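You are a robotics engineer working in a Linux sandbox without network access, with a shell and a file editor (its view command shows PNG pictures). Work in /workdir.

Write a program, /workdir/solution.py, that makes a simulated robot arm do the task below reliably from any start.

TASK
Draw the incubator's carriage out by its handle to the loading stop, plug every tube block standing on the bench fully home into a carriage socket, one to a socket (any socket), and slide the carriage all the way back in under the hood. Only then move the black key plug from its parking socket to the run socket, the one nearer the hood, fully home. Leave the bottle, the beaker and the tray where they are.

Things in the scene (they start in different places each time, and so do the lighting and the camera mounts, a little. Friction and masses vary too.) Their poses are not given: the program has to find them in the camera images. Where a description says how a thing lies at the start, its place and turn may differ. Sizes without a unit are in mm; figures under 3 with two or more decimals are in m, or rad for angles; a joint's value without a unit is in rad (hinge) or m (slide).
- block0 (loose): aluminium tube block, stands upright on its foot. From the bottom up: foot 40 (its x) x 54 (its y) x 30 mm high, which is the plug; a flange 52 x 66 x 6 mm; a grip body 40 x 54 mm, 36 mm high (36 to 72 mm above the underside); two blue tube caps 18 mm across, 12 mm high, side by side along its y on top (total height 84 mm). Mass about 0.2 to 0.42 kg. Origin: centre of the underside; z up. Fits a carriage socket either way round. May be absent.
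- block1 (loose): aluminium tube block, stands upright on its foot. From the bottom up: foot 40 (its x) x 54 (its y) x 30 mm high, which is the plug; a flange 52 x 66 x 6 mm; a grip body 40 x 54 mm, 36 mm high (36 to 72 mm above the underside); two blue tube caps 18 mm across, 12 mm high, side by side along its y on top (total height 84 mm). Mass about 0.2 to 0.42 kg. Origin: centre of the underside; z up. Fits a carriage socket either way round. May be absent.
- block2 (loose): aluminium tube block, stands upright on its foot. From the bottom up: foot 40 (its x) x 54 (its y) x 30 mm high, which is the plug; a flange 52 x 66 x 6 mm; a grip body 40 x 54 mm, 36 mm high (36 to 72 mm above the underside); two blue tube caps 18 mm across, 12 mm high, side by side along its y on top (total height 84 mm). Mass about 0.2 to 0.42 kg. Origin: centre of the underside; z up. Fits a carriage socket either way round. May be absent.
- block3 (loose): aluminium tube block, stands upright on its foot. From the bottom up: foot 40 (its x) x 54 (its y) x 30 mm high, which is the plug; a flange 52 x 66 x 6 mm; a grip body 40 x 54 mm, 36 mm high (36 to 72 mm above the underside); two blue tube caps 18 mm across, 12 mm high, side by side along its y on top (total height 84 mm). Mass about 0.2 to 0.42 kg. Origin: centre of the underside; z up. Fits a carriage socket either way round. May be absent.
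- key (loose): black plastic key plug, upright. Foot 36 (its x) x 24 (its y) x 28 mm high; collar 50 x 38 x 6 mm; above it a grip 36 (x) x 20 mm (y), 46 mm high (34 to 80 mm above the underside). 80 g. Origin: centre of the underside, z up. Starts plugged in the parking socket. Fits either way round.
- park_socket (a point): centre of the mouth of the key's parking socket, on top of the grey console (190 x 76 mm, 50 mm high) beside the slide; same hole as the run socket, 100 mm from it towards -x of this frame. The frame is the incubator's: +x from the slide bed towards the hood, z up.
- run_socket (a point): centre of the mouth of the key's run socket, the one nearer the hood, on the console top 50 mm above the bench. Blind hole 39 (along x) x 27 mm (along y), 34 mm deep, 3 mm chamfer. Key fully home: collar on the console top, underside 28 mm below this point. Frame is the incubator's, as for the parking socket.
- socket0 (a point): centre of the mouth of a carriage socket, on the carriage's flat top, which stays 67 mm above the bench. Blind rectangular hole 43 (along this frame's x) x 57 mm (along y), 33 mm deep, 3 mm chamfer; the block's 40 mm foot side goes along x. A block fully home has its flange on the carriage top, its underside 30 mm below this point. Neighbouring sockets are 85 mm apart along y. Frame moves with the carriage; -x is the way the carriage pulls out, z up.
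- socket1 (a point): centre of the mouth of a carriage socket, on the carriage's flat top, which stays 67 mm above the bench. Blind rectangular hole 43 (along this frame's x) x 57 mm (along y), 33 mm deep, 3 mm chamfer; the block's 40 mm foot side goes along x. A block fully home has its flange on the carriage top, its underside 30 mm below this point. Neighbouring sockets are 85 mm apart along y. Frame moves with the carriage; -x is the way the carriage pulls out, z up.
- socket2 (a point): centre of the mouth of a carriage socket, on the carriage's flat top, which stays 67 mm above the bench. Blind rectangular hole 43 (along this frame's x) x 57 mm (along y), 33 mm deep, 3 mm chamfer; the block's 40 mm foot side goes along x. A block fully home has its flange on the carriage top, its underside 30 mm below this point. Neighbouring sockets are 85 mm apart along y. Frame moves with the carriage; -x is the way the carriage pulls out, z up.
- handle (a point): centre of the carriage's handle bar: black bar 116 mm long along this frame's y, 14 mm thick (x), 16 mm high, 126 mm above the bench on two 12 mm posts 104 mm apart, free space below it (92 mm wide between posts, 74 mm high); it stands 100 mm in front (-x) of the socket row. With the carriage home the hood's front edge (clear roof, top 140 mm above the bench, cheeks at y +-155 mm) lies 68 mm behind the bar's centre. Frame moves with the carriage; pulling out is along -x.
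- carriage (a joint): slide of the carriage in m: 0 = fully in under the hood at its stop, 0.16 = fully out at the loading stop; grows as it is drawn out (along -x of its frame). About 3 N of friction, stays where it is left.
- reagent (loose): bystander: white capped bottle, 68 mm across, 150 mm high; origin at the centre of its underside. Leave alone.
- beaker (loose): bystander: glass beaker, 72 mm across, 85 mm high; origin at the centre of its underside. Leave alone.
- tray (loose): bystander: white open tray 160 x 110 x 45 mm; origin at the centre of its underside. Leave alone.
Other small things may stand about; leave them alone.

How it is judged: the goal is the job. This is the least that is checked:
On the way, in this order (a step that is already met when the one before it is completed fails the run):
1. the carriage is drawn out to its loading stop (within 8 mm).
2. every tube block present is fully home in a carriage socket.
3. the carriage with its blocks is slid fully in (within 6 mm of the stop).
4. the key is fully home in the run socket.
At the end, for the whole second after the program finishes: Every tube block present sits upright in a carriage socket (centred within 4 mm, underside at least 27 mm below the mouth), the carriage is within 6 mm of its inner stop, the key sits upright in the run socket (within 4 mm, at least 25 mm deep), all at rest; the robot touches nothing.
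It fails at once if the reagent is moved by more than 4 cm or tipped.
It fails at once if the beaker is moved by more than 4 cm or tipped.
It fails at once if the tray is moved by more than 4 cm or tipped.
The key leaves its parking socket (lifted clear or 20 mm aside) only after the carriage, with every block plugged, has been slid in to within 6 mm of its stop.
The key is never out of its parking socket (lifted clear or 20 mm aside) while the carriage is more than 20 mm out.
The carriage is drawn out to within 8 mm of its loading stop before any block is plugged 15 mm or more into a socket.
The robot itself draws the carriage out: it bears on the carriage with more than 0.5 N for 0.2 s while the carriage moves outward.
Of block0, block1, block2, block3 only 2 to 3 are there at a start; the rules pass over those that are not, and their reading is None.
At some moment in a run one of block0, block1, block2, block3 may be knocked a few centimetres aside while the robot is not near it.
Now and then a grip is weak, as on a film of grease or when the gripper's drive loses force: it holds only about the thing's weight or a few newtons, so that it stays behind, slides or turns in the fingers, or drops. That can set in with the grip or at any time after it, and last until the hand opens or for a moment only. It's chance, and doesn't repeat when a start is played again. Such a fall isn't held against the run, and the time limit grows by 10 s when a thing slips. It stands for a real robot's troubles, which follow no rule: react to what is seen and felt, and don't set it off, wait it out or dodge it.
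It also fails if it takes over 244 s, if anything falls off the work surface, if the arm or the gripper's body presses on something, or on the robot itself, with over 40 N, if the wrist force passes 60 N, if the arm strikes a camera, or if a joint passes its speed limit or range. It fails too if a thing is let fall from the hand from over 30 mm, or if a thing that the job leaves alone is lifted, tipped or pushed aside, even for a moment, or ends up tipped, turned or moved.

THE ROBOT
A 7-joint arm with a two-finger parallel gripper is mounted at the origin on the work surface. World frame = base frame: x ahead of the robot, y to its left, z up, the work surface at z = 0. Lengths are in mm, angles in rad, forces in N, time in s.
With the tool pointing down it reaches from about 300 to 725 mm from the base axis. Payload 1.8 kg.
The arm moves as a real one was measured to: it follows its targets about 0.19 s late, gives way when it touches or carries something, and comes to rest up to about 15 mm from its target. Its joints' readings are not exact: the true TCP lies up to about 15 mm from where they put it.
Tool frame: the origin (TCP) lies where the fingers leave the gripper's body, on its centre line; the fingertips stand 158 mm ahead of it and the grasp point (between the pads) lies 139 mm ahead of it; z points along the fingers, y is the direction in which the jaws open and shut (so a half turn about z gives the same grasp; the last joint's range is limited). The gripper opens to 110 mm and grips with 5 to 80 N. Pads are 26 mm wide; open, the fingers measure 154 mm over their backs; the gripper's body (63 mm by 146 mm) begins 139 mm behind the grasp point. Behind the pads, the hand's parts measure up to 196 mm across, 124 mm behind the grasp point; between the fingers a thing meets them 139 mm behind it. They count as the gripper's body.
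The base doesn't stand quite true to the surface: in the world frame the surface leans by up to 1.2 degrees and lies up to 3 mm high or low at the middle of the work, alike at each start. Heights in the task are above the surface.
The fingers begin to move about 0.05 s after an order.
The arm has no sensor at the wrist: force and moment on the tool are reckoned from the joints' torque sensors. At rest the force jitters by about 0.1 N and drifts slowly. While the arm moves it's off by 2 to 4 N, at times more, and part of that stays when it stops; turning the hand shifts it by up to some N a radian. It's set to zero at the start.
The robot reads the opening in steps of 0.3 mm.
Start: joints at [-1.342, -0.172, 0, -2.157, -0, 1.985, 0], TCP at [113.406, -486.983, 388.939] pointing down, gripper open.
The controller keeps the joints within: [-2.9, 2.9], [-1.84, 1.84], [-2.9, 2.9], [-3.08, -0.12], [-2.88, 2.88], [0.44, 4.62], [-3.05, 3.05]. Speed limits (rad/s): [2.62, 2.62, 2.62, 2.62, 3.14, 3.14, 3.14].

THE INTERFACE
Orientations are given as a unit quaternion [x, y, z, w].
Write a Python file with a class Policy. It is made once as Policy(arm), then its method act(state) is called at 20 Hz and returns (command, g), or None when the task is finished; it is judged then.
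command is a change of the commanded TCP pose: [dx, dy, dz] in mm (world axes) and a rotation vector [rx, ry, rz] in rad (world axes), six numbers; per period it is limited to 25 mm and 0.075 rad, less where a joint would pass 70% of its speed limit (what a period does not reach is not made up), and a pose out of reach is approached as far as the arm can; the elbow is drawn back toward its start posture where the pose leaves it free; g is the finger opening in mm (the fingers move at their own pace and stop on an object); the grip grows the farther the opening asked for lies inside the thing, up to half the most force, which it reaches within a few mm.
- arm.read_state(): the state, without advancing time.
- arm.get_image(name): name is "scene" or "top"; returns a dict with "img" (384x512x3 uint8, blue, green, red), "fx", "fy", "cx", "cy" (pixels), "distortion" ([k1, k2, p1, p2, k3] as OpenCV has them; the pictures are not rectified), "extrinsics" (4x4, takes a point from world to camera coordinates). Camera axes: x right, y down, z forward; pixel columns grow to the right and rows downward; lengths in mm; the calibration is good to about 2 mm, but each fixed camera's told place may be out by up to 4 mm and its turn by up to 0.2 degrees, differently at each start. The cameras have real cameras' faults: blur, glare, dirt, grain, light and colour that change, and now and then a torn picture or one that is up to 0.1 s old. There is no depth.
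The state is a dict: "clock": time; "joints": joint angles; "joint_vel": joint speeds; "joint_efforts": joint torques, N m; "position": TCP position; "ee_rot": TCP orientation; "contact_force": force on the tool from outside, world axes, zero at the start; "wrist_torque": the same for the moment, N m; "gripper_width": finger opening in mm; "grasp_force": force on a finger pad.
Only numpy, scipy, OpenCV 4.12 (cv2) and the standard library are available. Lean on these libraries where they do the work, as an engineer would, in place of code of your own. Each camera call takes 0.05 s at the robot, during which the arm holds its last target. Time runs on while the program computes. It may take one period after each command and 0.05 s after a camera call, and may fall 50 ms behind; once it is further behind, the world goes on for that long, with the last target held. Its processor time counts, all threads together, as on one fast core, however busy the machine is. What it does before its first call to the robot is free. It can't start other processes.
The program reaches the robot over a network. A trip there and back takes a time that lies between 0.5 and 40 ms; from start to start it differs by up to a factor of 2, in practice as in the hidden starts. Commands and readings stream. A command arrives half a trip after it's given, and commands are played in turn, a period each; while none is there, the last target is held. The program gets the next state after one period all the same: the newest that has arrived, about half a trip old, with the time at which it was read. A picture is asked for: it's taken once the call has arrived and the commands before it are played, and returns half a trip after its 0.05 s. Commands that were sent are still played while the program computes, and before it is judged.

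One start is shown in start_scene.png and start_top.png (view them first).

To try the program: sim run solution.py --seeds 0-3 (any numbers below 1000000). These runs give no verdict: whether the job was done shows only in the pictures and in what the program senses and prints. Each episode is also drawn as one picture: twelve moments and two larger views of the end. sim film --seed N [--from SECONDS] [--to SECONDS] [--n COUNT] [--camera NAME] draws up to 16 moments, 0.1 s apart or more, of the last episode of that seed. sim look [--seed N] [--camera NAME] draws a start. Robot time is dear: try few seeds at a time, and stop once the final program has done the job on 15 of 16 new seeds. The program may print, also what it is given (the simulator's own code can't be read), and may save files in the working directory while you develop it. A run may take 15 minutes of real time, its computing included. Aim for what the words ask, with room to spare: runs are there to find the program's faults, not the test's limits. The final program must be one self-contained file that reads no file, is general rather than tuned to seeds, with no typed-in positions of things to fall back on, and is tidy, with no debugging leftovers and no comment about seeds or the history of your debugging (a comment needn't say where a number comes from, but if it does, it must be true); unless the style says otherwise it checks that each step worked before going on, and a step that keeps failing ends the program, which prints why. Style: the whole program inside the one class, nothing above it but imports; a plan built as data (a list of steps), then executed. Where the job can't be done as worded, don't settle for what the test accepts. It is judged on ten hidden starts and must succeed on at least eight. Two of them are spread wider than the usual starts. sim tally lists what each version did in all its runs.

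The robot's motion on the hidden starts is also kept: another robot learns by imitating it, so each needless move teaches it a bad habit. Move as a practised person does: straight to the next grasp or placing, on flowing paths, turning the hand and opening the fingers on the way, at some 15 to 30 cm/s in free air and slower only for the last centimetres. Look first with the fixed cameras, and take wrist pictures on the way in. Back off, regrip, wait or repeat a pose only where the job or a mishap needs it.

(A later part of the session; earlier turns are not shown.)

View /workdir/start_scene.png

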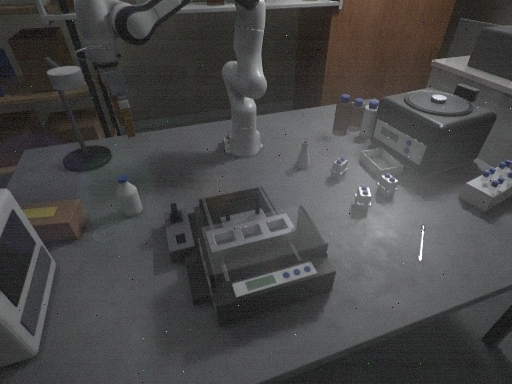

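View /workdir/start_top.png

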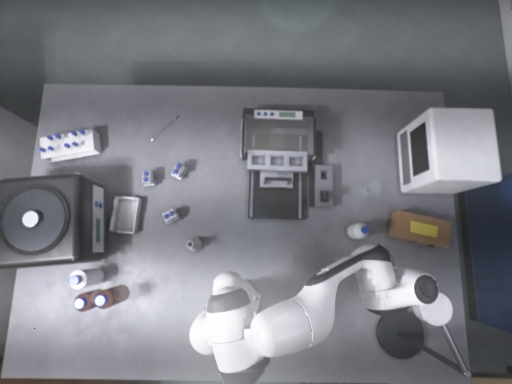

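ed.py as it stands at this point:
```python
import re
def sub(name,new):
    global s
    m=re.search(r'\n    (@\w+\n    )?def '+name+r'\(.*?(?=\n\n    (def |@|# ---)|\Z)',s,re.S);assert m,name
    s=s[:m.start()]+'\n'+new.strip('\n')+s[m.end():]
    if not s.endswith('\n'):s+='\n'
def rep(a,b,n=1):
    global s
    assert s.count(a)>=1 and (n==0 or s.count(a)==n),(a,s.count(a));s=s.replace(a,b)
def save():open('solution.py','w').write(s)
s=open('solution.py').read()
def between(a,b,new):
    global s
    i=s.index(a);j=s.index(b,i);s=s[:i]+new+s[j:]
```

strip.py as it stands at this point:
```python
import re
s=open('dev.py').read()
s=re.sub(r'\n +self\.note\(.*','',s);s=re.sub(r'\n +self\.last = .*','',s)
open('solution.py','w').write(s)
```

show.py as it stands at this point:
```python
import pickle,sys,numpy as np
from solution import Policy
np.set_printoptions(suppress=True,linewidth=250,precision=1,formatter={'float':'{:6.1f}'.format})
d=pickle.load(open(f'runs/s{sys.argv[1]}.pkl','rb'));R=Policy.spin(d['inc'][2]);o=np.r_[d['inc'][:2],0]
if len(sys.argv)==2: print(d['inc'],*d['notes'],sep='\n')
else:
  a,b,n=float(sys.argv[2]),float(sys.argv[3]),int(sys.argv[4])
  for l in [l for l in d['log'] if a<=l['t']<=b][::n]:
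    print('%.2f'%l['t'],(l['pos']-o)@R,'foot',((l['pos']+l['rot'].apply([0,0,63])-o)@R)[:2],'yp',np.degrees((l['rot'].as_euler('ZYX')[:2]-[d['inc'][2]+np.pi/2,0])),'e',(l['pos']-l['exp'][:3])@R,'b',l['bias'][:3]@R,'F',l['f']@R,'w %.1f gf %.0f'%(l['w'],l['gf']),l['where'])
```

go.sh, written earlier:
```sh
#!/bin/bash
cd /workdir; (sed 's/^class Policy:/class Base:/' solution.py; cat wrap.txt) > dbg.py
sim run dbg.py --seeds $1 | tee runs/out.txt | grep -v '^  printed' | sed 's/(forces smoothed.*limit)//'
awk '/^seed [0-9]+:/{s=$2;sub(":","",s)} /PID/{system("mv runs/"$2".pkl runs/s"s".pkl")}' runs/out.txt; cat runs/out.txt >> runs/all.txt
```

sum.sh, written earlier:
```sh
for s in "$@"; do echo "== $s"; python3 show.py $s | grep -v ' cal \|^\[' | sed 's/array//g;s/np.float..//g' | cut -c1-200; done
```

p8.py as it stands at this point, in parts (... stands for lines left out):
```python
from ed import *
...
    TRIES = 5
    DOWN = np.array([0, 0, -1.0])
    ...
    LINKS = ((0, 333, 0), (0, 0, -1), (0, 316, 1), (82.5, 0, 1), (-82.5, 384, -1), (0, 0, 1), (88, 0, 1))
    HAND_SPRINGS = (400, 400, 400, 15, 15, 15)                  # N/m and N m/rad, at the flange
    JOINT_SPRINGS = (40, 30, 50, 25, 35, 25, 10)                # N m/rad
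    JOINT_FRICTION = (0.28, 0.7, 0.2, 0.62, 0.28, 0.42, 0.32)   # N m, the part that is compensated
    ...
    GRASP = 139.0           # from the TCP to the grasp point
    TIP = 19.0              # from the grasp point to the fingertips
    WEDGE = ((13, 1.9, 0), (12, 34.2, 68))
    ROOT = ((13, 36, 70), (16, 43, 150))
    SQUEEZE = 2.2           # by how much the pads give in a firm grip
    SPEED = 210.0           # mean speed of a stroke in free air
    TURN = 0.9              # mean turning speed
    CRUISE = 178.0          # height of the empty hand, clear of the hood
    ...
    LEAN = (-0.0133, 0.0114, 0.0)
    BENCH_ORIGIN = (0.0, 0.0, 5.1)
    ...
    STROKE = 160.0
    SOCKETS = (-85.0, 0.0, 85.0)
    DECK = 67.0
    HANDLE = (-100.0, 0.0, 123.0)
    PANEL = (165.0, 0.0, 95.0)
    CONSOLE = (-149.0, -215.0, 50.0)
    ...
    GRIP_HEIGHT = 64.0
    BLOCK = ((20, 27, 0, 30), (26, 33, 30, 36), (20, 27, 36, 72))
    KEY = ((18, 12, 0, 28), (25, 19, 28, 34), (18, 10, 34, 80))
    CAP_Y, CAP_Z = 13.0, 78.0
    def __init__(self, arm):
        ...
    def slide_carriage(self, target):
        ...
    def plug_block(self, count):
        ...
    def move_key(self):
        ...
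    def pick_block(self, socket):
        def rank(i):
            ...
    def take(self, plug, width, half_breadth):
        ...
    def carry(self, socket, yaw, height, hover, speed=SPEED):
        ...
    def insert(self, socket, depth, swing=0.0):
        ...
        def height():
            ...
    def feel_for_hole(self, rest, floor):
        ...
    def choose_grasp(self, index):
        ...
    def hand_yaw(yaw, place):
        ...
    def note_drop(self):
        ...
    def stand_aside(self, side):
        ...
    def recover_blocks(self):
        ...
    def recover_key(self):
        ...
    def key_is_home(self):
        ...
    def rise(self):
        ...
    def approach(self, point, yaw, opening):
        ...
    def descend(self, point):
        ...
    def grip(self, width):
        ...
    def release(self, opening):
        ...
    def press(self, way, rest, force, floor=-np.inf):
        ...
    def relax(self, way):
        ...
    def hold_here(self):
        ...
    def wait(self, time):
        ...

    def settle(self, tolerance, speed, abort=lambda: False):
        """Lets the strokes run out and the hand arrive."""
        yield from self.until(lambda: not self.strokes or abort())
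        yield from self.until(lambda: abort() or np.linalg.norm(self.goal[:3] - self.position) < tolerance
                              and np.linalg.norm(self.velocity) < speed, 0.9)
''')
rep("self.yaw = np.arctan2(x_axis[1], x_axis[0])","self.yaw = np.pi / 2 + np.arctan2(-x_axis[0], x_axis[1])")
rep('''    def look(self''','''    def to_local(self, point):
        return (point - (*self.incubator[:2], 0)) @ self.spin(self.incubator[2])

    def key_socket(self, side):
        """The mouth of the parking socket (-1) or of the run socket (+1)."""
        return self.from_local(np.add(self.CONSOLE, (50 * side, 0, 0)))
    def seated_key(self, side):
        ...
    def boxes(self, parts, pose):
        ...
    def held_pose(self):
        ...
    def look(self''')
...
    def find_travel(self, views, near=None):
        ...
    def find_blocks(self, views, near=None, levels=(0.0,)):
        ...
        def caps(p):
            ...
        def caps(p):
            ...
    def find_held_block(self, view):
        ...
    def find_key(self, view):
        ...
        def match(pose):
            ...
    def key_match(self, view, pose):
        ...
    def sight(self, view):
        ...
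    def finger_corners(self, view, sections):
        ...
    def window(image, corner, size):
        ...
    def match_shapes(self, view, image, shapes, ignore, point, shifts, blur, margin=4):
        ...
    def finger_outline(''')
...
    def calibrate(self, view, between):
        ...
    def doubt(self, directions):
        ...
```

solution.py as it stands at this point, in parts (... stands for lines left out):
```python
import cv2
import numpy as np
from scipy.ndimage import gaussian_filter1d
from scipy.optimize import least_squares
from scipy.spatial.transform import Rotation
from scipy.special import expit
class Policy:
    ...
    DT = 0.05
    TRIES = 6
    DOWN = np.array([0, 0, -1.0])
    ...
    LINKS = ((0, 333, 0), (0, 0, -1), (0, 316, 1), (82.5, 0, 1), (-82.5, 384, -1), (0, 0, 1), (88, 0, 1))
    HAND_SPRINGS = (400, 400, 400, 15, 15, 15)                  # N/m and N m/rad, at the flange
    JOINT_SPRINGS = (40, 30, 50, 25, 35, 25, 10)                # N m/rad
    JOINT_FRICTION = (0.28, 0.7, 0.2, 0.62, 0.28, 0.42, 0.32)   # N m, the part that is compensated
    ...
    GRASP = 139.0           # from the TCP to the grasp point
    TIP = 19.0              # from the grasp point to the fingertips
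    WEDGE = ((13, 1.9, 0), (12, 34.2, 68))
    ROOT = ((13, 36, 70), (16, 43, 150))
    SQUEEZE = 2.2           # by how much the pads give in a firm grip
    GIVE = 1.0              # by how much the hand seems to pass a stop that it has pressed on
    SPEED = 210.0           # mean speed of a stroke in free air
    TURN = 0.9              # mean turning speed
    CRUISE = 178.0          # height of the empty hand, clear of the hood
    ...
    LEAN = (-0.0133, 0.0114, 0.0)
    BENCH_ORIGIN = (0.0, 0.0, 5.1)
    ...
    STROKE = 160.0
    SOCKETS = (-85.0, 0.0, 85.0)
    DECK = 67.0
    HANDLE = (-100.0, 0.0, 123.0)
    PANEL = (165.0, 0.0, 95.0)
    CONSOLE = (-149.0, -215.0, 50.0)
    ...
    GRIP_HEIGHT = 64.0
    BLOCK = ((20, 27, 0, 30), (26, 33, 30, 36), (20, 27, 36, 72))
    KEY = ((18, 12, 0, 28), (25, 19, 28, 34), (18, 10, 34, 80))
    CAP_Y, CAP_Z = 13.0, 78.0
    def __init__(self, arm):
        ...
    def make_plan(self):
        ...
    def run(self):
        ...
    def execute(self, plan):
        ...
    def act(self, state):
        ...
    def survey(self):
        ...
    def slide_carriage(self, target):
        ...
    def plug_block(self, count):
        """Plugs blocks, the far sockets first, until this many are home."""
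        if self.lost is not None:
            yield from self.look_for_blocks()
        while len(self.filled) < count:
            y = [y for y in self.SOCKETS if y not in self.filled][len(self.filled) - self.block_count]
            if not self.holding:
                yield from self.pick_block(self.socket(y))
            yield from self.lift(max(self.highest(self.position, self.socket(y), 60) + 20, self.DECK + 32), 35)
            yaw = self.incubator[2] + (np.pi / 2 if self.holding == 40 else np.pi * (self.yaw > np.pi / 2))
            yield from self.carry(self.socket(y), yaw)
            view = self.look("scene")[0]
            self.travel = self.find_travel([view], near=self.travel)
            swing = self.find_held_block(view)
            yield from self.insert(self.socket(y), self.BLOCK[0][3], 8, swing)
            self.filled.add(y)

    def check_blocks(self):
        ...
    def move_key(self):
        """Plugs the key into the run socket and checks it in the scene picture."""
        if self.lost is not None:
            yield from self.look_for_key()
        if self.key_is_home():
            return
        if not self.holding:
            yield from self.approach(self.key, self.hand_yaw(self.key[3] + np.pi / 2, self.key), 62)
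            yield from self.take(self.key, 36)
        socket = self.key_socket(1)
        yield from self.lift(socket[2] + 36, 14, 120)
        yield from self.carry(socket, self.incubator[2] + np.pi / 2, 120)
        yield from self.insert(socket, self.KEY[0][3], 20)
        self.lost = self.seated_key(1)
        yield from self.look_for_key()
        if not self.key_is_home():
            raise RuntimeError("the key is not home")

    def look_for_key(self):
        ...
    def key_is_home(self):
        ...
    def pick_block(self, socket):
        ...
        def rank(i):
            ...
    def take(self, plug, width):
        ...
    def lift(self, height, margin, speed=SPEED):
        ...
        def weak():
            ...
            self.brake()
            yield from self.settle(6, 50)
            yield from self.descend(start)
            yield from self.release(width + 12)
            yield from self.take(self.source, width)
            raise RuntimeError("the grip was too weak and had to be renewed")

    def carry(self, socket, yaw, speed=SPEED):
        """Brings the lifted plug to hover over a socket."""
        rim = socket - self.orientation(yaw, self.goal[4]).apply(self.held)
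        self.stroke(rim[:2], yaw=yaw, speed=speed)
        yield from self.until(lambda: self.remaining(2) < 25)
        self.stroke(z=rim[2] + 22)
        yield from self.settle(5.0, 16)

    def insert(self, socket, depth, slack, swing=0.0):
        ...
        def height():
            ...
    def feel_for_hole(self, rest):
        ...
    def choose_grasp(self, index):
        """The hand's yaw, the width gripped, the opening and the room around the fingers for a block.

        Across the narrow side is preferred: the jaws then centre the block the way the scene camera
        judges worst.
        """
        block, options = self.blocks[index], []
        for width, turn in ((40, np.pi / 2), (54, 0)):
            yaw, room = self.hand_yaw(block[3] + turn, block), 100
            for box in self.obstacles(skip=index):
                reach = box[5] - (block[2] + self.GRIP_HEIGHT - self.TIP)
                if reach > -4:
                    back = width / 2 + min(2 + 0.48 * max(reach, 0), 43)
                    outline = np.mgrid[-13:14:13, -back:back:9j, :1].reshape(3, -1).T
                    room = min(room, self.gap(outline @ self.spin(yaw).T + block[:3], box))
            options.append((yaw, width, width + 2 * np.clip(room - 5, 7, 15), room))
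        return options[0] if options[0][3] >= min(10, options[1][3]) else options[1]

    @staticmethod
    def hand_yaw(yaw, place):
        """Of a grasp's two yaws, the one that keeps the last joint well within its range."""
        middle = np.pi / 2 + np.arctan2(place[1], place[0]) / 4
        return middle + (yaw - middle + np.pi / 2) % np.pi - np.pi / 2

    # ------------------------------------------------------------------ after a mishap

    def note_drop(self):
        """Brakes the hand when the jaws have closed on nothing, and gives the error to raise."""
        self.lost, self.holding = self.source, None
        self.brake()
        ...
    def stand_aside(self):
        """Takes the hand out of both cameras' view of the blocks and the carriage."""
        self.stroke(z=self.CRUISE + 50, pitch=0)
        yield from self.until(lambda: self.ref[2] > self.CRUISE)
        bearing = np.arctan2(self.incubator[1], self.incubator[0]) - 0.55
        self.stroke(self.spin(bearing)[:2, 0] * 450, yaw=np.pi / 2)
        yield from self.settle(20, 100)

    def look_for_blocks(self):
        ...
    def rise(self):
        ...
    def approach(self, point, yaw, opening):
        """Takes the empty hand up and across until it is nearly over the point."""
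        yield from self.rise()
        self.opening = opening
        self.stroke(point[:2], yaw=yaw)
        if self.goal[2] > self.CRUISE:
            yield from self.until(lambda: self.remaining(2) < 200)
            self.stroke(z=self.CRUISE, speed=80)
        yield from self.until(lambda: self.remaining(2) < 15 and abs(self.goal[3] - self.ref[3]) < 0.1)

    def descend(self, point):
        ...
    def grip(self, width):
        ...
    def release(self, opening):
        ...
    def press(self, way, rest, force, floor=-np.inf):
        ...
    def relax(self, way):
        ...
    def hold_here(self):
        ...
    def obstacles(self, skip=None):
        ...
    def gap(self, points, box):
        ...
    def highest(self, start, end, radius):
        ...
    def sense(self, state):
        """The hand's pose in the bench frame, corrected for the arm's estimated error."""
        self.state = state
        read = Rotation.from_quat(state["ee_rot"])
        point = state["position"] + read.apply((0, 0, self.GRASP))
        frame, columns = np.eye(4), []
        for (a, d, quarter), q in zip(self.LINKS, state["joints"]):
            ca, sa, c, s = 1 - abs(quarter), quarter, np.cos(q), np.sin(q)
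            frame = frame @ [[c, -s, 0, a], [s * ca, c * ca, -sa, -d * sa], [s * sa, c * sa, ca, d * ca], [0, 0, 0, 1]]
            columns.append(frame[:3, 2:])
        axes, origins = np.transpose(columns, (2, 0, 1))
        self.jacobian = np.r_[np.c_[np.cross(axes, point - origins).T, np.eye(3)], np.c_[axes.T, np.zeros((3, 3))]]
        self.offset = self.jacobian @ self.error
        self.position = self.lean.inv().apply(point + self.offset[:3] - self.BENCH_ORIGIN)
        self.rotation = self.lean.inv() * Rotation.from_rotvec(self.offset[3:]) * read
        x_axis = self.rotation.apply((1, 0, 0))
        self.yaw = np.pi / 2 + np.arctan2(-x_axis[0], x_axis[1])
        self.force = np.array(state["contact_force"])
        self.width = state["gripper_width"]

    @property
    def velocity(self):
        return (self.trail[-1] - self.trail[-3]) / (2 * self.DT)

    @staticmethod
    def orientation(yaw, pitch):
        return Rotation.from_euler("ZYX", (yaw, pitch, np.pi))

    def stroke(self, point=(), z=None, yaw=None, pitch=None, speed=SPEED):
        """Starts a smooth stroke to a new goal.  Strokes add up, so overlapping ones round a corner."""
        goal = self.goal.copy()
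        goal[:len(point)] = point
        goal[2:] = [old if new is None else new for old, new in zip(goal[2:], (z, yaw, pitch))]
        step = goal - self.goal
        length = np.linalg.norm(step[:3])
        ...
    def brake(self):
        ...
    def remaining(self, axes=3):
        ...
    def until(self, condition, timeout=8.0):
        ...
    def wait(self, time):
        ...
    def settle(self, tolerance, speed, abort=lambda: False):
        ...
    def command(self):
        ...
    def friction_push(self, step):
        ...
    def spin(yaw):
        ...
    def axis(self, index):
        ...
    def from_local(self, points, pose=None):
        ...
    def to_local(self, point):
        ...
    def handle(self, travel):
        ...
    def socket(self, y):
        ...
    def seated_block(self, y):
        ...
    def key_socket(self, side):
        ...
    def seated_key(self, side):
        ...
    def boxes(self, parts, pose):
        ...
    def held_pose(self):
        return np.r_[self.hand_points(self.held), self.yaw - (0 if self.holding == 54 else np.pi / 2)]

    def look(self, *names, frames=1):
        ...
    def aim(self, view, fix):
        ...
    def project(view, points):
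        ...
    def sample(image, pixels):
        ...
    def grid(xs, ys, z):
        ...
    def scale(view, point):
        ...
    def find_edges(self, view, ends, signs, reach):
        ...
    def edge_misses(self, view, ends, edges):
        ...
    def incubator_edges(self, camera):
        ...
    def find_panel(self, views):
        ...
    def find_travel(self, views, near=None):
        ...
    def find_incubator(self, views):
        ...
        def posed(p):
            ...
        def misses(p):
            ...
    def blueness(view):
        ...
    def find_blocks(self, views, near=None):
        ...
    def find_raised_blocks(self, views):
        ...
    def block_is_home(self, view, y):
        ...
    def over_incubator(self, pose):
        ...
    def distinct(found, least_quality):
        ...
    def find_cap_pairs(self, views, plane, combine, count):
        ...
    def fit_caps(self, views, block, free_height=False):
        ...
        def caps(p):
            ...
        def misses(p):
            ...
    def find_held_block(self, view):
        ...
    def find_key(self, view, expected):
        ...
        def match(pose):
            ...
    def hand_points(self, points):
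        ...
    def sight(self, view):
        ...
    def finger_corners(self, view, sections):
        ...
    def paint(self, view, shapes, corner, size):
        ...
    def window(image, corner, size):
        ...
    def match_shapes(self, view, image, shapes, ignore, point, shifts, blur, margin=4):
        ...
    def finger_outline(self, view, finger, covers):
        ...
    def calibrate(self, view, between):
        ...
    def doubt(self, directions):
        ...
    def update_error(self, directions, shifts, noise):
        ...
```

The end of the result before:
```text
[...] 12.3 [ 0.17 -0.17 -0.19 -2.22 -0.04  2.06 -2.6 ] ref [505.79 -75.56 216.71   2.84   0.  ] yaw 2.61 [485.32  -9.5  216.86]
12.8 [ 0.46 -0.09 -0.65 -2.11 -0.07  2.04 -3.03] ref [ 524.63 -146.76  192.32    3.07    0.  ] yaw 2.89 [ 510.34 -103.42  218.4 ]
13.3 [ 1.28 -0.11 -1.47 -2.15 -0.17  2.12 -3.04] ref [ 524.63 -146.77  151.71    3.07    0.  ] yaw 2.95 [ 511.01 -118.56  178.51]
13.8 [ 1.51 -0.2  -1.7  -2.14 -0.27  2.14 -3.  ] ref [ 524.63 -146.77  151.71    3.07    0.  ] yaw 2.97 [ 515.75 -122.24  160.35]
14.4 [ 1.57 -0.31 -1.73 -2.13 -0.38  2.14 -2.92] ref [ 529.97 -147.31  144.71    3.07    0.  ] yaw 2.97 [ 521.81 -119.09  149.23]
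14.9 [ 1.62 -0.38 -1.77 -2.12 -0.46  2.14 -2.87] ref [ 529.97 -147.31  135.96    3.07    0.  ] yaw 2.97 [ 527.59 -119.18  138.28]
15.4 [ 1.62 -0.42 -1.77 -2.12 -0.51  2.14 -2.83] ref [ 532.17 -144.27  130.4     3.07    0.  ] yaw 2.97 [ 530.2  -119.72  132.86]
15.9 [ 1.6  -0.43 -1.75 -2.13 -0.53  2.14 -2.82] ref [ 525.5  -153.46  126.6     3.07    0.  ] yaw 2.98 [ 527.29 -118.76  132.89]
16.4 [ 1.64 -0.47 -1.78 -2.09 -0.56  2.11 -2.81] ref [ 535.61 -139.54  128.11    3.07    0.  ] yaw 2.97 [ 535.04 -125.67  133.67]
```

```bash
cd /workdir && cp dev.py solution.py && cat > e.py <<'EOF'
from ed import *
sub('hand_yaw','''
    def hand_yaw(self, yaw, place):
        """Of the yaws that give the same grasp, the nearest that keeps the last joint within its range."""
        yaws = yaw + np.pi * np.arange(-3, 4)
        yaws = yaws[abs(yaws - np.arctan2(place[1], place[0])) < 2.65]
        return yaws[abs(yaws - self.goal[3]).argmin()]
''')
rep("self.yaw = np.pi / 2 + np.arctan2(-x_axis[0], x_axis[1])","self.yaw = np.arctan2(x_axis[1], x_axis[0])")
rep("        self.stroke(point[:2], yaw=yaw)\n","        self.stroke(point[:2], yaw=self.hand_yaw(yaw, point))\n")
rep("self.approach(self.key, self.hand_yaw(self.key[3] + np.pi / 2, self.key), 62)","self.approach(self.key, self.key[3] + np.pi / 2, 62)")
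rep("yaw, room = self.hand_yaw(block[3] + turn, block), 100","yaw, room = block[3] + turn, 100")
rep('''            yaw = self.incubator[2] + (np.pi / 2 if self.holding == 40 else np.pi * (self.yaw > np.pi / 2))
            yield from self.carry(self.socket(y), yaw)
''','''            yield from self.carry(self.socket(y))
''')
rep("self.carry(socket, self.incubator[2] + np.pi / 2, 120)","self.carry(socket, 120)")
rep('''def carry(self, socket, yaw, speed=SPEED):
        """Brings the lifted plug to hover over a socket."""
''','''def carry(self, socket, speed=SPEED):
        """Brings the lifted plug to hover over a socket."""
        yaw = self.hand_yaw(self.incubator[2] + self.grasp_turn(self.holding), socket)
''')
rep('''        for width, turn in ((40, np.pi / 2), (54, 0)):
            yaw, room = block[3] + turn, 100''','''        for width in (40, 54):
            yaw, room = block[3] + self.grasp_turn(width), 100''')
rep("self.yaw - (0 if self.holding == 54 else np.pi / 2)]","self.yaw - self.grasp_turn(self.holding)]")
rep("self.approach(self.key, self.key[3] + np.pi / 2, 62)","self.approach(self.key, self.key[3] + self.grasp_turn(36), 62)")
rep("    def hand_yaw(self, yaw, place):",'''    @staticmethod
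    def grasp_turn(width):
        """The hand's yaw against a plug that it grips across this width."""
        return 0.0 if width == 54 else np.pi / 2

    def hand_yaw(self, yaw, place):''')
rep('''        self.stroke(self.spin(bearing)[:2, 0] * 450, yaw=np.pi / 2)''','''        place = self.spin(bearing)[:2, 0] * 450
        self.stroke(place, yaw=self.hand_yaw(self.goal[3], place))''')
save()
EOF
python3 e.py; cp solution.py dev.py; sed -i 's/return options\[0\] if options\[0\]\[3\] >= min(10, options\[1\]\[3\]) else options\[1\]/return options[1]/' solution.py && ./go.sh 13 | grep -v ': ok'; sh sum.sh 13; cp dev.py solution.py; ./go.sh 12,14 | grep -v ': ok'; sh sum.sh 12 14; python3 strip.py
```

```text
seed 13: ran (54.44 s, 1.02 s of it while the program computed)
  peaks : {'wrist_N': 14.88, 'joint_speed': 0.54}
    done
    PID 30604 dq [ 5.9  3.3  5.6 -6.8  2.  -4.7 -0. ] [-1.2  1.7 -1. ]
seed 13 drawn, picture: /workdir/pics/film_47_13.png
1 run
== 13
6.92 touch [-9.4]
7.27 travel 158.17744634760788 -9.352233794174396
8.67 relook [1.2 0.6 0.  0. ]
13.47 held [ 6.   0.  61.7] {'score': 0.92, 'was': ([ 1.5,  0. , 62.7]), 'caps': ([  4.5,   0. , -19.3]), 'side': 1.5, 'swing': 0.0, 'edge': 5.0} travel 158.8
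14.28 entry [-1.8  0.7  3.3] 19
15.72 search 1.35 [-159.2  -83.8  121.3]
16.52 pressed short 0.6 at [  4.5   0.5 -29.4] [-158.9  -83.8   99.4]
19.38 relook [0.2 0.2 0.  0. ]
24.73 held [ 1.7  0.  65. ] {'score': 0.91, 'was': ([-0., -0., 65.]), 'caps': ([  3.,   0., -16.]), 'side': 0.0, 'swing': -0.015, 'edge': 6.0} travel 158.9
25.43 entry [-0.3 -0.2  3.6] 20
26.48 pressed short -1.4 at [  0.4  -0.4 -31.4] [-159.6   -0.   100.6]
29.02 relook [ 2.4 -0.1  0.  -0. ]
33.77 held [-0.5  0.  68.4] {'score': 0.91, 'was': ([ 1.3,  0. , 63.5]), 'caps': ([ -2.7,   0. , -12.5]), 'side': 1.0, 'swing': 0.015, 'edge': 6.1} travel 159.1
34.42 entry [0.1 0.4 3.8] 19
37.77 search 3.15 [-155.3   84.3  120.8]
38.52 pressed short -4.3 at [  0.5  -0.5 -34.3] [-157.    85.7  101.1]
40.83 check [0.3 0.4 0. ] 0.9185661536635132
40.83 check [-1.5  1.1  0. ] 0.8917431721674667
40.83 check [-0.6  0.6  0. ] 0.9383721661234554
44.43 touch [1.1]
44.78 travel 0.3833299212379151 1.055841365469078
50.03 entry [-1.   1.   3.2] 20
50.68 search 0.55 [ -99.3 -214.4  102.9]
51.48 pressed short -0.2 at [ -0.3   1.6 -28.2] [ -99.1 -214.1   84.7]
52.88 key [17.2 53.1] 0.37929213 [ -93. -215.   50.]
seed 12: ran (53.26 s, 1.01 s of it while the program computed)
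  peaks : {'wrist_N': 14.08, 'joint_speed': 0.59}
    46.5 s, move the key: the grip was too weak and had to be renewed
    done
    PID 32216 dq [ 4.9  5.3  3.7 -8.3  2.3 -4.1 -0. ] [ 0.5  3.5 -1.9]
seed 14: ran (42.88 s, 0.8 s of it while the program computed)
  peaks : {'wrist_N': 17.18, 'joint_speed': 0.29}
    done
    PID 32217 dq [ 5.5  3.2  5.  -9.   3.2 -5.4 -0. ] [-2.1  2.2  0.5]
seed 12 drawn, picture: /workdir/pics/film_49_12.png
seed 14 drawn, picture: /workdir/pics/film_49_14.png
2 run
== 12
6.62 touch [-8.8]
6.97 travel 157.72739916175806 -8.849668120744523
9.12 relook [-0.9  1.   0.   0. ]
13.43 held [-2.4  0.  65.8] {'score': 0.92, 'was': ([-2.4,  0. , 63.3]), 'caps': ([ -5.4,   0. , -15.2]), 'side': 3.0, 'swing': 0.0, 'edge': 5.5} travel 157.9
14.07 entry [0.4 0.2 3.1] 20
15.18 pressed short -4.0 at [ -1.3   0.1 -34. ] [-158.3  -82.    98.9]
17.68 relook [-0.3  1.4  0.  -0. ]
19.48 WEAK 35 37.808 plug_block/lift/until
22.32 held [ 6.6  0.  65.8] {'score': 0.79, 'was': ([ 3.6, -0. , 63.3]), 'caps': ([  3.6,   0. , -15.2]), 'side': 3.0, 'swing': 0.0, 'edge': 6.2} travel 157.9
22.98 entry [ 0.2 -0.9  3.7] 20
26.02 WEAK 40 37.536 plug_block/insert/feel_for_hole
26.23 search 3.05 [-156.1  -11.9  121. ]
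26.98 pressed short -1.9 at [  1.   -2.1 -31.9] [-155.7   -8.8  100.9]
30.02 relook [ 1.2 -0.5  0.   0. ]
35.53 held [ 1.4  0.  68.8] {'score': 0.72, 'was': ([-1.1, -0. , 63.8]), 'caps': ([ -0.1,   0. , -12.2]), 'side': 1.5, 'swing': 0.0, 'edge': 4.8} travel 154.8
36.13 entry [-0.2 -0.8  3.9] 20
37.23 pressed short -5.0 at [ -1.1  -0.3 -35. ] [-155.1   84.1  100.8]
38.73 check [ 0.9 -0.7  0. ] 0.96160825984064
38.73 check [-0.6 -0.6  0. ] 0.8875126555855785
38.73 check [-0.7 -0.2  0. ] 0.8697888016727984
42.34 touch [0.8]
42.69 travel 0.1036477132160154 0.8453436775825597
45.69 WEAK 5 35.632 move_key/lift/settle/until
45.74 WEAK 2 35.903999999999996 move_key/lift/settle/until
49.24 entry [-1.1 -0.1  2.3] 20
50.29 pressed short -0.1 at [ -0.3  -0.1 -28.1] [ -99.2 -215.4   85.7]
51.69 key [10.9 49.4] 0.36165184 [ -69. -215.   50.]
== 14
7.55 touch [-9.9]
7.90 travel 158.65605809905577 -9.856320658519238
9.70 relook [-0.4  1.5  0.   0. ]
11.41 WEAK 31 38.080000000000005 plug_block/lift/until
14.11 held [-4.3  0.  63.3] {'score': 0.83, 'was': ([-4.3, -0. , 62.3]), 'caps': ([ -5.3,   0. , -17.7]), 'side': 1.0, 'swing': 0.0, 'edge': 6.3} travel 158.6
14.81 entry [1.8 0.2 2.2] 18
17.86 WEAK 40 37.536 plug_block/insert/feel_for_hole
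18.11 search 3.15 [-153.4   -7.9  120.1]
18.91 pressed short -0.5 at [  4.   -2.1 -30.5] [-153.3   -6.1   99.8]
21.36 relook [-0.7  0.5  0.  -0. ]
26.16 held [-0.4  0.  64.7] {'score': 0.86, 'was': ([-0.4,  0. , 63.2]), 'caps': ([ -0.4,   0. , -16.3]), 'side': 0.0, 'swing': 0.0, 'edge': 6.9} travel 154.2
26.86 entry [-0.2  0.3  3.8] 18
27.96 pressed short -1.9 at [  0.7   0.  -31.9] [-152.5   85.4   99.8]
29.46 check [ 0.4 -1.4  0. ] 0.9388167383216378
29.46 check [-0.8  1.2  0. ] 0.9255145844833051
32.91 touch [0.9]
33.27 travel 0.5390278925623402 0.9366625660095529
38.92 entry [-0.7 -0.2  3.2] 20
39.97 pressed short 0.1 at [ -0.4   0.1 -27.9] [ -99.5 -217.1   86.9]
41.37 key [ 4.9 51.4] 0.32457948 [ -93. -223.   50.]
```

```bash
cd /workdir && cp runs/s1[234].pkl keep/; for a in "14 14.6 18.4" "12 22.8 26.5" "13 34.3 38"; do echo $a; python3 show.py $a 2 | cut -c1-150; done
```

```text
14 14.6 18.4
14.61 [-156.5   -3.9  140.6] foot [-157.6   -4.2] yp [-180.2   -0.3] e [   0.8    0.0    8.6] b [   5.5    1.0    6.2] F [  -0.2    0.9   -3.0] w 38.1
14.71 [-155.8   -3.8  136.5] foot [-156.9   -4.1] yp [-180.2   -0.3] e [   1.5    0.2    6.7] b [   5.1    1.0    6.2] F [  -0.3    0.1   -1.8] w 38.1
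14.81 [-155.6   -3.7  132.6] foot [-156.7   -4.0] yp [-180.2   -0.3] e [   1.8    0.2    5.0] b [   4.9    1.0    6.2] F [  -0.2    0.1   -2.7] w 38.1
14.91 [-155.8   -3.7  129.4] foot [-156.9   -3.9] yp [-180.2   -0.2] e [   1.6    0.3    5.3] b [   4.9    1.0    6.2] F [   0.2    0.2   -2.3] w 38.1
15.01 [-155.4   -3.9  128.6] foot [-156.4   -4.1] yp [-180.2   -0.2] e [   0.7   -0.2    4.1] b [   4.9    1.0    6.2] F [  -0.6    0.1    0.5] w 38.1
15.11 [-155.1   -3.9  128.5] foot [-156.1   -4.1] yp [-180.2   -0.2] e [  -0.3   -2.7    3.6] b [   4.9    1.0    6.2] F [  -1.0   -0.2    1.7] w 38.1
15.21 [-155.0   -3.6  128.5] foot [-155.9   -3.8] yp [-180.2   -0.1] e [   1.7   -5.7    3.7] b [   4.9    1.0    6.2] F [  -0.8   -1.1    0.2] w 38.1
15.31 [-154.5   -2.0  128.5] foot [-155.5   -2.2] yp [-180.0   -0.1] e [   6.0   -3.7    4.0] b [   4.9    1.0    6.2] F [  -0.4   -1.5   -0.0] w 38.1
15.41 [-153.5    0.3  128.4] foot [-154.3    0.2] yp [-179.8   -0.1] e [  10.1    1.5    4.1] b [   4.9    1.0    6.2] F [  -0.6   -1.5    0.8] w 38.1
15.51 [-153.4    1.2  128.4] foot [-154.0    1.1] yp [-179.8   -0.1] e [  11.0    6.6    4.1] b [   4.9    1.0    6.2] F [   0.1   -0.8    0.4] w 38.1
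15.61 [-154.4    0.1  128.3] foot [-154.9    0.1] yp [-179.9   -0.1] e [   8.1    9.7    4.1] b [   4.9    1.0    6.2] F [   0.2    0.7    0.5] w 38.1
15.71 [-155.5   -2.8  128.3] foot [-155.9   -2.8] yp [-180.1   -0.0] e [   2.8    9.1    4.0] b [   4.9    1.0    6.2] F [   0.3    1.2    0.8] w 38.1
15.81 [-156.4   -6.5  128.3] foot [-156.8   -6.5] yp [-180.2   -0.0] e [  -3.2    4.7    4.3] b [   4.9    1.0    6.2] F [  -0.2    1.5   -0.1] w 38.1
15.91 [-156.3   -9.5  128.3] foot [-156.7   -9.6] yp [-180.3   -0.0] e [  -7.0   -2.0    5.1] b [   4.9    1.0    6.2] F [  -1.7    1.6   -0.6] w 38.1
16.01 [-153.9  -10.4  128.3] foot [-154.1  -10.4] yp [-180.3   -0.0] e [  -5.5   -8.3    5.7] b [   4.9    1.0    6.2] F [  -2.7    0.7   -0.1] w 38.1
16.11 [-150.0   -8.3  128.2] foot [-150.2   -8.3] yp [-180.1   -0.0] e [   0.9  -11.5    5.6] b [   4.9    1.0    6.2] F [  -1.1   -0.6    1.3] w 38.1
16.21 [-148.1   -3.7  128.2] foot [-148.2   -3.7] yp [-179.9    0.1] e [   8.1   -9.7    5.4] b [   4.9    1.0    6.2] F [  -0.8   -1.5    1.0] w 38.1
16.31 [-146.9    1.0  128.2] foot [-147.0    1.2] yp [-179.9    0.2] e [  15.6   -4.1    5.2] b [   4.9    1.0    6.2] F [  -0.1   -2.1    1.1] w 38.1
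16.41 [-147.3    4.1  128.2] foot [-147.4    4.3] yp [-179.8    0.2] e [  19.9    3.6    5.1] b [   4.9    1.0    6.2] F [   1.2   -2.0    0.9] w 38.1
16.51 [-149.7    4.8  128.2] foot [-149.8    5.0] yp [-179.8    0.2] e [  18.6   11.0    5.2] b [   4.9    1.0    6.2] F [   1.5   -1.3    0.5] w 38.1
16.61 [-153.6    3.6  128.2] foot [-153.7    3.9] yp [-180.0    0.3] e [  11.5   16.1    5.5] b [   4.9    1.0    6.2] F [   1.0    1.1    0.1] w 38.1
16.71 [-155.8   -0.7  128.1] foot [-155.9   -0.4] yp [-180.1    0.3] e [   2.9   15.1    5.6] b [   4.9    1.0    6.2] F [   0.9    2.5    1.0] w 38.1
16.81 [-157.1   -6.3  128.2] foot [-157.2   -5.9] yp [-180.2    0.3] e [  -5.9    8.4    5.8] b [   4.9    1.0    6.2] F [  -0.3    2.6   -0.0] w 38.1
16.91 [-156.5  -10.7  128.2] foot [-156.6  -10.4] yp [-180.3    0.3] e [ -10.8   -1.5    6.0] b [   4.9    1.0    6.2] F [  -0.6    0.1    0.5] w 38.1
17.01 [-153.1  -11.9  128.2] foot [-153.2  -11.6] yp [-180.4    0.3] e [  -8.7  -10.7    5.9] b [   4.9    1.0    6.2] F [  -1.4   -0.1    1.0] w 38.1
17.11 [-148.0   -9.9  128.2] foot [-148.0   -9.6] yp [-180.1    0.3] e [   0.2  -16.0    5.4] b [   4.9    1.0    6.2] F [  -0.9   -1.5    1.7] w 38.1
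17.21 [-145.4   -4.2  128.2] foot [-145.3   -3.9] yp [-180.0    0.3] e [  10.4  -14.2    5.2] b [   4.9    1.0    6.2] F [   0.1   -2.0    0.8] w 38.1
17.31 [-143.9    2.6  128.1] foot [-143.8    2.9] yp [-179.8    0.3] e [  20.6   -6.0    4.8] b [   4.9    1.0    6.2] F [   0.0   -0.8    1.3] w 38.1
17.41 [-145.0    7.9  128.1] foot [-145.1    8.2] yp [-179.6    0.3] e [  25.8    5.7    4.2] b [   4.9    1.0    6.2] F [   1.6   -0.1    2.1] w 38.1
17.51 [-149.3    9.2  128.1] foot [-149.4    9.6] yp [-179.6    0.3] e [  22.9   16.2    3.5] b [   4.9    1.0    6.2] F [   2.4    1.3    1.8] w 38.1
17.61 [-155.8    7.2  128.2] foot [-156.0    7.6] yp [-179.9    0.4] e [  12.1   22.6    3.8] b [   4.9    1.0    6.2] F [   0.6    2.4   -0.2] w 38.1
17.71 [-159.3    0.4  128.0] foot [-159.6    0.9] yp [-180.0    0.4] e [  -0.2   20.3    4.8] b [   4.9    1.0    6.2] F [  -0.1    2.8   -1.4] w 38.1
17.81 [-161.8   -8.1  126.9] foot [-162.2   -7.7] yp [-180.2    0.4] e [ -12.6   10.0    5.6] b [   4.9    1.0    6.2] F [  -0.3    2.9   -3.0] w 38.1
17.91 [-161.0  -11.6  125.7] foot [-161.6  -11.0] yp [-180.3    0.6] e [ -18.9   -0.8    5.8] b [   4.9    1.0    6.2] F [  -3.2    5.7   -1.6] w 37.5
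18.01 [-156.9   -9.8  123.7] foot [-157.8   -9.1] yp [-180.1    0.7] e [ -16.4   -9.4    5.4] b [   4.9    1.0    6.2] F [  -5.3    0.7   -1.5] w 37.5
18.11 [-153.4   -7.9  120.1] foot [-154.6   -7.1] yp [-180.1    0.7] e [   0.0    0.0    4.9] b [   4.9    1.0    6.2] F [  -2.3   -1.9   -2.3] w 37.5
18.21 [-152.4   -5.0  117.0] foot [-153.9   -4.6] yp [-180.0    0.4] e [   1.0    2.9    6.8] b [   4.9    1.0    6.2] F [  -3.6   -4.7   -1.6] w 37.5
18.31 [-152.2   -4.7  116.0] foot [-153.9   -4.8] yp [-179.6   -0.0] e [   1.2    3.1   10.9] b [   4.9    1.0    6.2] F [  -3.2   -3.6   -1.0] w 37.5
12 22.8 26.5
22.82 [-156.7   -7.7  143.5] foot [-157.6   -7.8] yp [  -0.2    0.1] e [   0.0   -1.0   10.5] b [   3.8    0.6    6.7] F [   0.4    0.8   -1.7] w 37.8
22.93 [-156.5   -7.7  138.8] foot [-157.4   -7.8] yp [  -0.2    0.1] e [   0.2   -1.0    9.2] b [   3.8    0.8    6.5] F [   0.2    0.5   -1.8] w 37.8
23.02 [-156.4   -7.4  134.2] foot [-157.5   -7.6] yp [  -0.1    0.2] e [   0.2   -0.7    8.2] b [   3.8    0.8    6.5] F [  -0.1    0.2   -1.3] w 37.8
23.12 [-156.5   -7.1  130.1] foot [-157.5   -7.3] yp [  -0.0    0.2] e [   0.2   -0.4    7.6] b [   3.8    0.8    6.5] F [  -0.6   -0.2   -1.2] w 37.8
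23.23 [-155.8   -7.2  129.1] foot [-156.7   -7.4] yp [  -0.0    0.2] e [  -0.2   -1.0    6.1] b [   3.8    0.8    6.5] F [  -0.8    0.0    0.7] w 37.8
23.32 [-155.4   -7.2  129.0] foot [-156.3   -7.4] yp [   0.0    0.2] e [  -0.6   -3.7    5.4] b [   3.8    0.8    6.5] F [  -1.2   -0.3    2.4] w 37.8
23.43 [-155.4   -6.9  129.0] foot [-156.2   -7.2] yp [   0.0    0.2] e [   1.9   -6.2    5.3] b [   3.8    0.8    6.5] F [  -0.5   -1.3    1.0] w 37.8
23.52 [-155.2   -5.4  129.0] foot [-156.0   -5.7] yp [   0.2    0.2] e [   5.7   -3.5    6.0] b [   3.8    0.8    6.5] F [   0.1   -1.7    0.3] w 37.8
23.62 [-154.8   -2.9  129.0] foot [-155.6   -3.1] yp [   0.3    0.2] e [   8.5    2.3    6.1] b [   3.8    0.8    6.5] F [   0.0   -1.1    1.2] w 37.8
23.73 [-154.8   -2.3  128.9] foot [-155.4   -2.5] yp [   0.4    0.2] e [   8.5    7.3    6.3] b [   3.8    0.8    6.5] F [   0.7    0.5    0.6] w 37.8
23.82 [-155.6   -3.7  128.8] foot [-156.0   -3.9] yp [   0.2    0.2] e [   5.0    9.5    6.9] b [   3.8    0.8    6.5] F [   1.2    1.9    0.2] w 37.8
23.93 [-156.0   -6.8  128.8] foot [-156.3   -7.0] yp [   0.0    0.2] e [  -0.0    7.8    7.6] b [   3.8    0.8    6.5] F [   1.6    2.8    0.2] w 37.8
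24.02 [-156.2  -10.5  128.8] foot [-156.6  -10.8] yp [  -0.1    0.2] e [  -5.1    2.4    8.5] b [   3.8    0.8    6.5] F [   1.2    2.6   -0.5] w 37.8
24.12 [-155.4  -13.3  128.8] foot [-155.7  -13.5] yp [  -0.2    0.2] e [  -7.3   -4.7    9.4] b [   3.8    0.8    6.5] F [   0.6    2.3    0.2] w 37.8
24.23 [-152.8  -13.5  128.8] foot [-153.1  -13.8] yp [  -0.2    0.2] e [  -4.6  -10.5    9.6] b [   3.8    0.8    6.5] F [  -1.0    0.9    1.3] w 37.8
24.32 [-149.6  -11.1  128.7] foot [-149.8  -11.4] yp [  -0.0    0.3] e [   2.2  -12.7    9.1] b [   3.8    0.8    6.5] F [   0.3   -0.4    2.6] w 37.8
24.43 [-148.4   -6.8  128.8] foot [-148.6   -7.1] yp [   0.1    0.3] e [   9.2  -10.1    9.1] b [   3.8    0.8    6.5] F [   0.8   -1.7    1.1] w 37.8
24.52 [-148.1   -2.1  128.7] foot [-148.2   -2.4] yp [   0.2    0.3] e [  15.5   -3.2    8.2] b [   3.8    0.8    6.5] F [   1.6   -1.7    3.3] w 37.8
24.62 [-148.7    0.6  128.7] foot [-148.8    0.4] yp [   0.2    0.2] e [  18.5    5.0    7.3] b [   3.8    0.8    6.5] F [   3.0   -0.6    3.0] w 37.8
24.73 [-151.1    0.6  128.7] foot [-151.0    0.4] yp [   0.2    0.2] e [  15.9   11.8    6.4] b [   3.8    0.8    6.5] F [   3.9    1.3    3.0] w 37.8
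24.82 [-154.9   -1.6  128.7] foot [-154.9   -1.8] yp [   0.0    0.2] e [   7.7   15.1    6.1] b [   3.8    0.8    6.5] F [   2.0    2.5    1.8] w 37.8
24.93 [-156.2   -6.3  128.7] foot [-156.3   -6.5] yp [  -0.1    0.2] e [  -0.7   12.3    5.8] b [   3.8    0.8    6.5] F [   1.8    3.2    1.9] w 37.8
25.02 [-156.5  -11.6  128.7] foot [-156.5  -11.8] yp [  -0.1    0.2] e [  -8.0    4.3    6.3] b [   3.8    0.8    6.5] F [   1.3    2.4    0.4] w 37.8
25.12 [-155.0  -15.5  128.7] foot [-155.0  -15.7] yp [  -0.3    0.2] e [ -10.8   -6.0    7.0] b [   3.8    0.8    6.5] F [  -0.4    1.8    0.5] w 37.8
25.23 [-151.1  -16.0  128.7] foot [-151.1  -16.2] yp [  -0.3    0.2] e [  -6.5  -14.6    7.4] b [   3.8    0.8    6.5] F [  -1.6    0.2    0.9] w 37.8
25.32 [-146.4  -13.6  128.7] foot [-146.3  -13.9] yp [  -0.1    0.3] e [   3.4  -18.6    7.5] b [   3.8    0.8    6.5] F [  -0.9   -2.0    1.6] w 37.8
25.43 [-144.9   -8.1  128.7] foot [-144.8   -8.4] yp [   0.0    0.2] e [  13.2  -15.4    8.3] b [   3.8    0.8    6.5] F [   0.3   -2.1   -0.4] w 37.8
25.52 [-144.7   -1.3  128.6] foot [-144.6   -1.6] yp [   0.1    0.2] e [  21.6   -5.4    7.8] b [   3.8    0.8    6.5] F [   1.1   -1.6    2.5] w 37.8
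25.62 [-146.8    3.2  128.5] foot [-146.8    3.0] yp [   0.3    0.2] e [  24.3    6.7    7.2] b [   3.8    0.8    6.5] F [   2.6    1.0    2.4] w 37.8
25.73 [-151.4    3.4  128.6] foot [-151.3    3.2] yp [   0.3    0.2] e [  19.3   16.2    6.6] b [   3.8    0.8    6.5] F [   2.2    2.3    2.4] w 37.8
25.82 [-157.2    0.5  128.6] foot [-157.3    0.4] yp [   0.1    0.2] e [   7.4   20.7    6.6] b [   3.8    0.8    6.5] F [   0.1    3.7    1.2] w 37.8
25.93 [-159.9   -6.4  127.8] foot [-160.1   -6.5] yp [  -0.0    0.1] e [  -4.7   16.2    7.5] b [   3.8    0.8    6.5] F [  -0.1    4.1   -1.9] w 37.8
26.02 [-161.2  -13.7  125.5] foot [-161.6  -13.7] yp [  -0.2    0.0] e [ -15.3    5.2    6.7] b [   3.8    0.8    6.5] F [   0.9    7.6   -0.0] w 37.5
26.12 [-158.7  -13.1  123.7] foot [-159.3  -12.7] yp [  -0.3   -0.4] e [ -18.4   -2.8    6.0] b [   3.8    0.8    6.5] F [  -1.0    5.0   -0.6] w 37.5
26.23 [-156.1  -11.9  121.0] foot [-157.2  -11.4] yp [  -0.1   -0.4] e [   0.0    0.0    6.2] b [   3.8    0.8    6.5] F [  -3.1    0.5   -0.1] w 37.5
26.32 [-153.4   -9.8  117.3] foot [-154.9   -9.3] yp [  -0.0   -0.4] e [   2.7    2.1    7.5] b [   3.8    0.8    6.5] F [  -1.4   -0.9   -0.3] w 37.5
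26.43 [-152.7   -7.9  113.4] foot [-154.4   -7.5] yp [   0.1   -0.4] e [   3.4    3.9    8.6] b [   3.8    0.8    6.5] F [  -1.0   -3.1   -0.5] w 37.5
13 34.3 38
34.33 [-157.5   86.7  144.0] foot [-158.1   85.7] yp [ -89.8    0.6] e [   0.0    0.4   11.3] b [   3.0    3.7    7.6] F [   2.1   -0.7   -1.2] w 52.5
34.42 [-157.4   86.6  139.2] foot [-158.2   85.7] yp [ -89.8    0.7] e [   0.1    0.4   10.0] b [   3.0    3.6    7.4] F [   1.6   -0.4   -1.0] w 52.5
34.52 [-157.5   86.3  134.5] foot [-158.2   85.4] yp [ -89.9    0.7] e [   0.0    0.1    8.8] b [   3.0    3.6    7.4] F [   1.2   -0.7   -1.6] w 52.5
34.62 [-157.4   86.2  130.7] foot [-158.2   85.2] yp [ -89.9    0.7] e [   0.1   -0.0    5.5] b [   3.0    3.6    7.4] F [  -0.5   -1.4    8.5] w 52.2
34.73 [-155.7   86.4  131.0] foot [-156.2   85.5] yp [ -90.0    0.5] e [  -0.1   -1.5    5.7] b [   3.0    3.6    7.4] F [   1.1   -0.6    1.7] w 52.2
34.83 [-155.7   86.4  131.1] foot [-156.2   85.6] yp [ -90.0    0.5] e [   0.6   -4.6    6.0] b [   3.0    3.6    7.4] F [   0.8   -1.3    0.9] w 52.2
34.92 [-155.7   87.1  131.1] foot [-156.1   86.3] yp [ -90.1    0.5] e [   4.2   -4.9    6.6] b [   3.0    3.6    7.4] F [   1.5   -1.8    0.7] w 52.2
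35.02 [-155.9   89.4  131.0] foot [-156.4   88.6] yp [ -90.1    0.4] e [   7.2   -0.3    7.4] b [   3.0    3.6    7.4] F [   1.5   -2.0    0.2] w 52.2
35.12 [-155.7   92.1  130.9] foot [-156.1   91.3] yp [ -90.0    0.3] e [   8.7    6.3    7.6] b [   3.0    3.6    7.4] F [   2.0   -1.7    1.5] w 52.2
35.23 [-156.0   92.3  130.9] foot [-156.1   91.6] yp [ -90.0    0.1] e [   7.2   10.8    7.7] b [   3.0    3.6    7.4] F [   2.5   -0.5    1.4] w 52.2
35.33 [-156.6   90.3  130.9] foot [-156.6   89.7] yp [ -90.1    0.0] e [   2.8   11.7    7.9] b [   3.0    3.6    7.4] F [   1.8    0.2    1.4] w 52.2
35.42 [-156.2   86.6  130.8] foot [-156.3   86.1] yp [ -90.2    0.1] e [  -1.8    8.0    7.9] b [   3.0    3.6    7.4] F [   2.3    0.8    1.8] w 52.2
35.52 [-155.5   82.8  131.0] foot [-155.6   82.3] yp [ -90.3    0.0] e [  -5.3    1.1    7.9] b [   3.0    3.6    7.4] F [   1.3    3.9    2.4] w 52.2
35.62 [-154.3   82.9  131.1] foot [-154.3   82.5] yp [ -90.4    0.0] e [  -5.8   -4.0    8.2] b [   3.0    3.6    7.4] F [   0.5    1.1    1.8] w 52.2
35.73 [-151.7   84.1  131.1] foot [-151.6   83.8] yp [ -90.3   -0.1] e [  -1.4   -8.2    8.2] b [   3.0    3.6    7.4] F [   1.0   -0.8    1.7] w 52.2
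35.83 [-149.0   87.0  131.1] foot [-148.9   86.6] yp [ -90.1   -0.2] e [   6.1   -8.8    7.9] b [   3.0    3.6    7.4] F [   2.6   -2.3    2.3] w 52.2
35.92 [-149.3   91.3  131.1] foot [-149.1   91.0] yp [ -89.9   -0.2] e [  12.1   -4.3    7.7] b [   3.0    3.6    7.4] F [   2.6   -3.3    2.2] w 52.2
36.02 [-150.0   96.0  131.1] foot [-149.9   95.7] yp [ -89.9   -0.2] e [  16.5    4.1    7.3] b [   3.0    3.6    7.4] F [   3.8   -3.7    2.5] w 52.2
36.12 [-152.0   98.5  131.0] foot [-151.9   98.3] yp [ -89.8   -0.1] e [  16.4   13.1    7.1] b [   3.0    3.6    7.4] F [   5.3   -2.6    2.1] w 52.2
36.23 [-155.1   97.6  131.0] foot [-155.0   97.4] yp [ -89.8   -0.1] e [  11.1   18.7    7.3] b [   3.0    3.6    7.4] F [   5.5   -0.2    1.3] w 52.2
36.33 [-158.3   93.4  131.0] foot [-158.3   93.3] yp [ -90.0    0.0] e [   2.1   18.7    7.7] b [   3.0    3.6    7.4] F [   3.9    0.5    1.0] w 52.2
36.42 [-158.0   87.4  130.9] foot [-158.1   87.3] yp [ -90.2    0.0] e [  -5.1   12.5    7.8] b [   3.0    3.6    7.4] F [   3.3    0.9    1.7] w 52.2
36.52 [-156.8   82.1  131.2] foot [-156.8   82.0] yp [ -90.3    0.0] e [ -10.0    2.5    9.1] b [   3.0    3.6    7.4] F [   2.8    4.5    0.2] w 52.2
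36.62 [-154.0   80.6  131.5] foot [-154.0   80.6] yp [ -90.4   -0.1] e [  -9.5   -6.6   10.2] b [   3.0    3.6    7.4] F [   2.1   -1.3    0.3] w 52.2
36.73 [-150.0   81.4  131.5] foot [-150.0   81.4] yp [ -90.4   -0.1] e [  -2.8  -13.5   10.3] b [   3.0    3.6    7.4] F [   0.8   -3.4    1.9] w 52.2
36.83 [-146.2   85.8  131.2] foot [-146.0   85.8] yp [ -90.1   -0.2] e [   8.0  -13.8    9.9] b [   3.0    3.6    7.4] F [   3.5   -3.5    3.7] w 52.2
36.92 [-146.3   92.4  131.3] foot [-146.1   92.5] yp [ -90.0   -0.2] e [  16.6   -7.0   10.2] b [   3.0    3.6    7.4] F [   3.5   -3.3    1.0] w 52.2
37.02 [-147.7   99.0  131.2] foot [-147.5   99.2] yp [ -89.9   -0.2] e [  22.2    5.1    9.6] b [   3.0    3.6    7.4] F [   3.3   -3.1    3.2] w 52.2
37.12 [-150.7  102.4  131.1] foot [-150.5  102.6] yp [ -89.7   -0.2] e [  21.7   17.2    8.4] b [   3.0    3.6    7.4] F [   4.1   -1.8    3.5] w 52.2
37.23 [-155.3  101.2  131.0] foot [-155.1  101.4] yp [ -89.8   -0.2] e [  14.0   24.9    7.8] b [   3.0    3.6    7.4] F [   3.9   -0.7    2.5] w 52.2
37.33 [-160.3   96.3  130.9] foot [-160.3   96.6] yp [ -89.9   -0.1] e [   0.9   25.4    8.7] b [   3.0    3.6    7.4] F [   1.2    0.1   -1.5] w 52.2
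37.42 [-160.8   88.4  130.1] foot [-160.9   88.6] yp [ -90.1    0.1] e [  -9.4   17.2    7.6] b [   3.0    3.6    7.4] F [   2.0    0.6    1.1] w 52.2
37.52 [-159.7   81.4  129.2] foot [-159.8   81.8] yp [ -90.3    0.1] e [ -16.3    4.0    8.4] b [   3.0    3.6    7.4] F [   1.3    6.3   -0.8] w 52.2
37.62 [-157.5   81.8  127.1] foot [-157.9   82.4] yp [ -90.4    0.4] e [ -16.9   -5.6    8.0] b [   3.0    3.6    7.4] F [  -1.2    0.9   -0.5] w 52.2
37.73 [-156.4   82.9  123.1] foot [-157.6   83.3] yp [ -90.2    1.1] e [ -12.2  -14.5    5.6] b [   3.0    3.6    7.4] F [  -1.9   -2.1   -1.3] w 52.2
37.83 [-154.5   85.3  118.5] foot [-156.2   85.5] yp [ -90.2    1.5] e [   0.8    1.0    6.0] b [   3.0    3.6    7.4] F [  -0.8   -6.4   -1.7] w 52.2
37.92 [-154.5   85.8  115.5] foot [-156.3   85.5] yp [ -90.0    1.6] e [   0.8    1.5    8.0] b [   3.0    3.6    7.4] F [  -0.8   -6.2   -1.6] w 52.2
```

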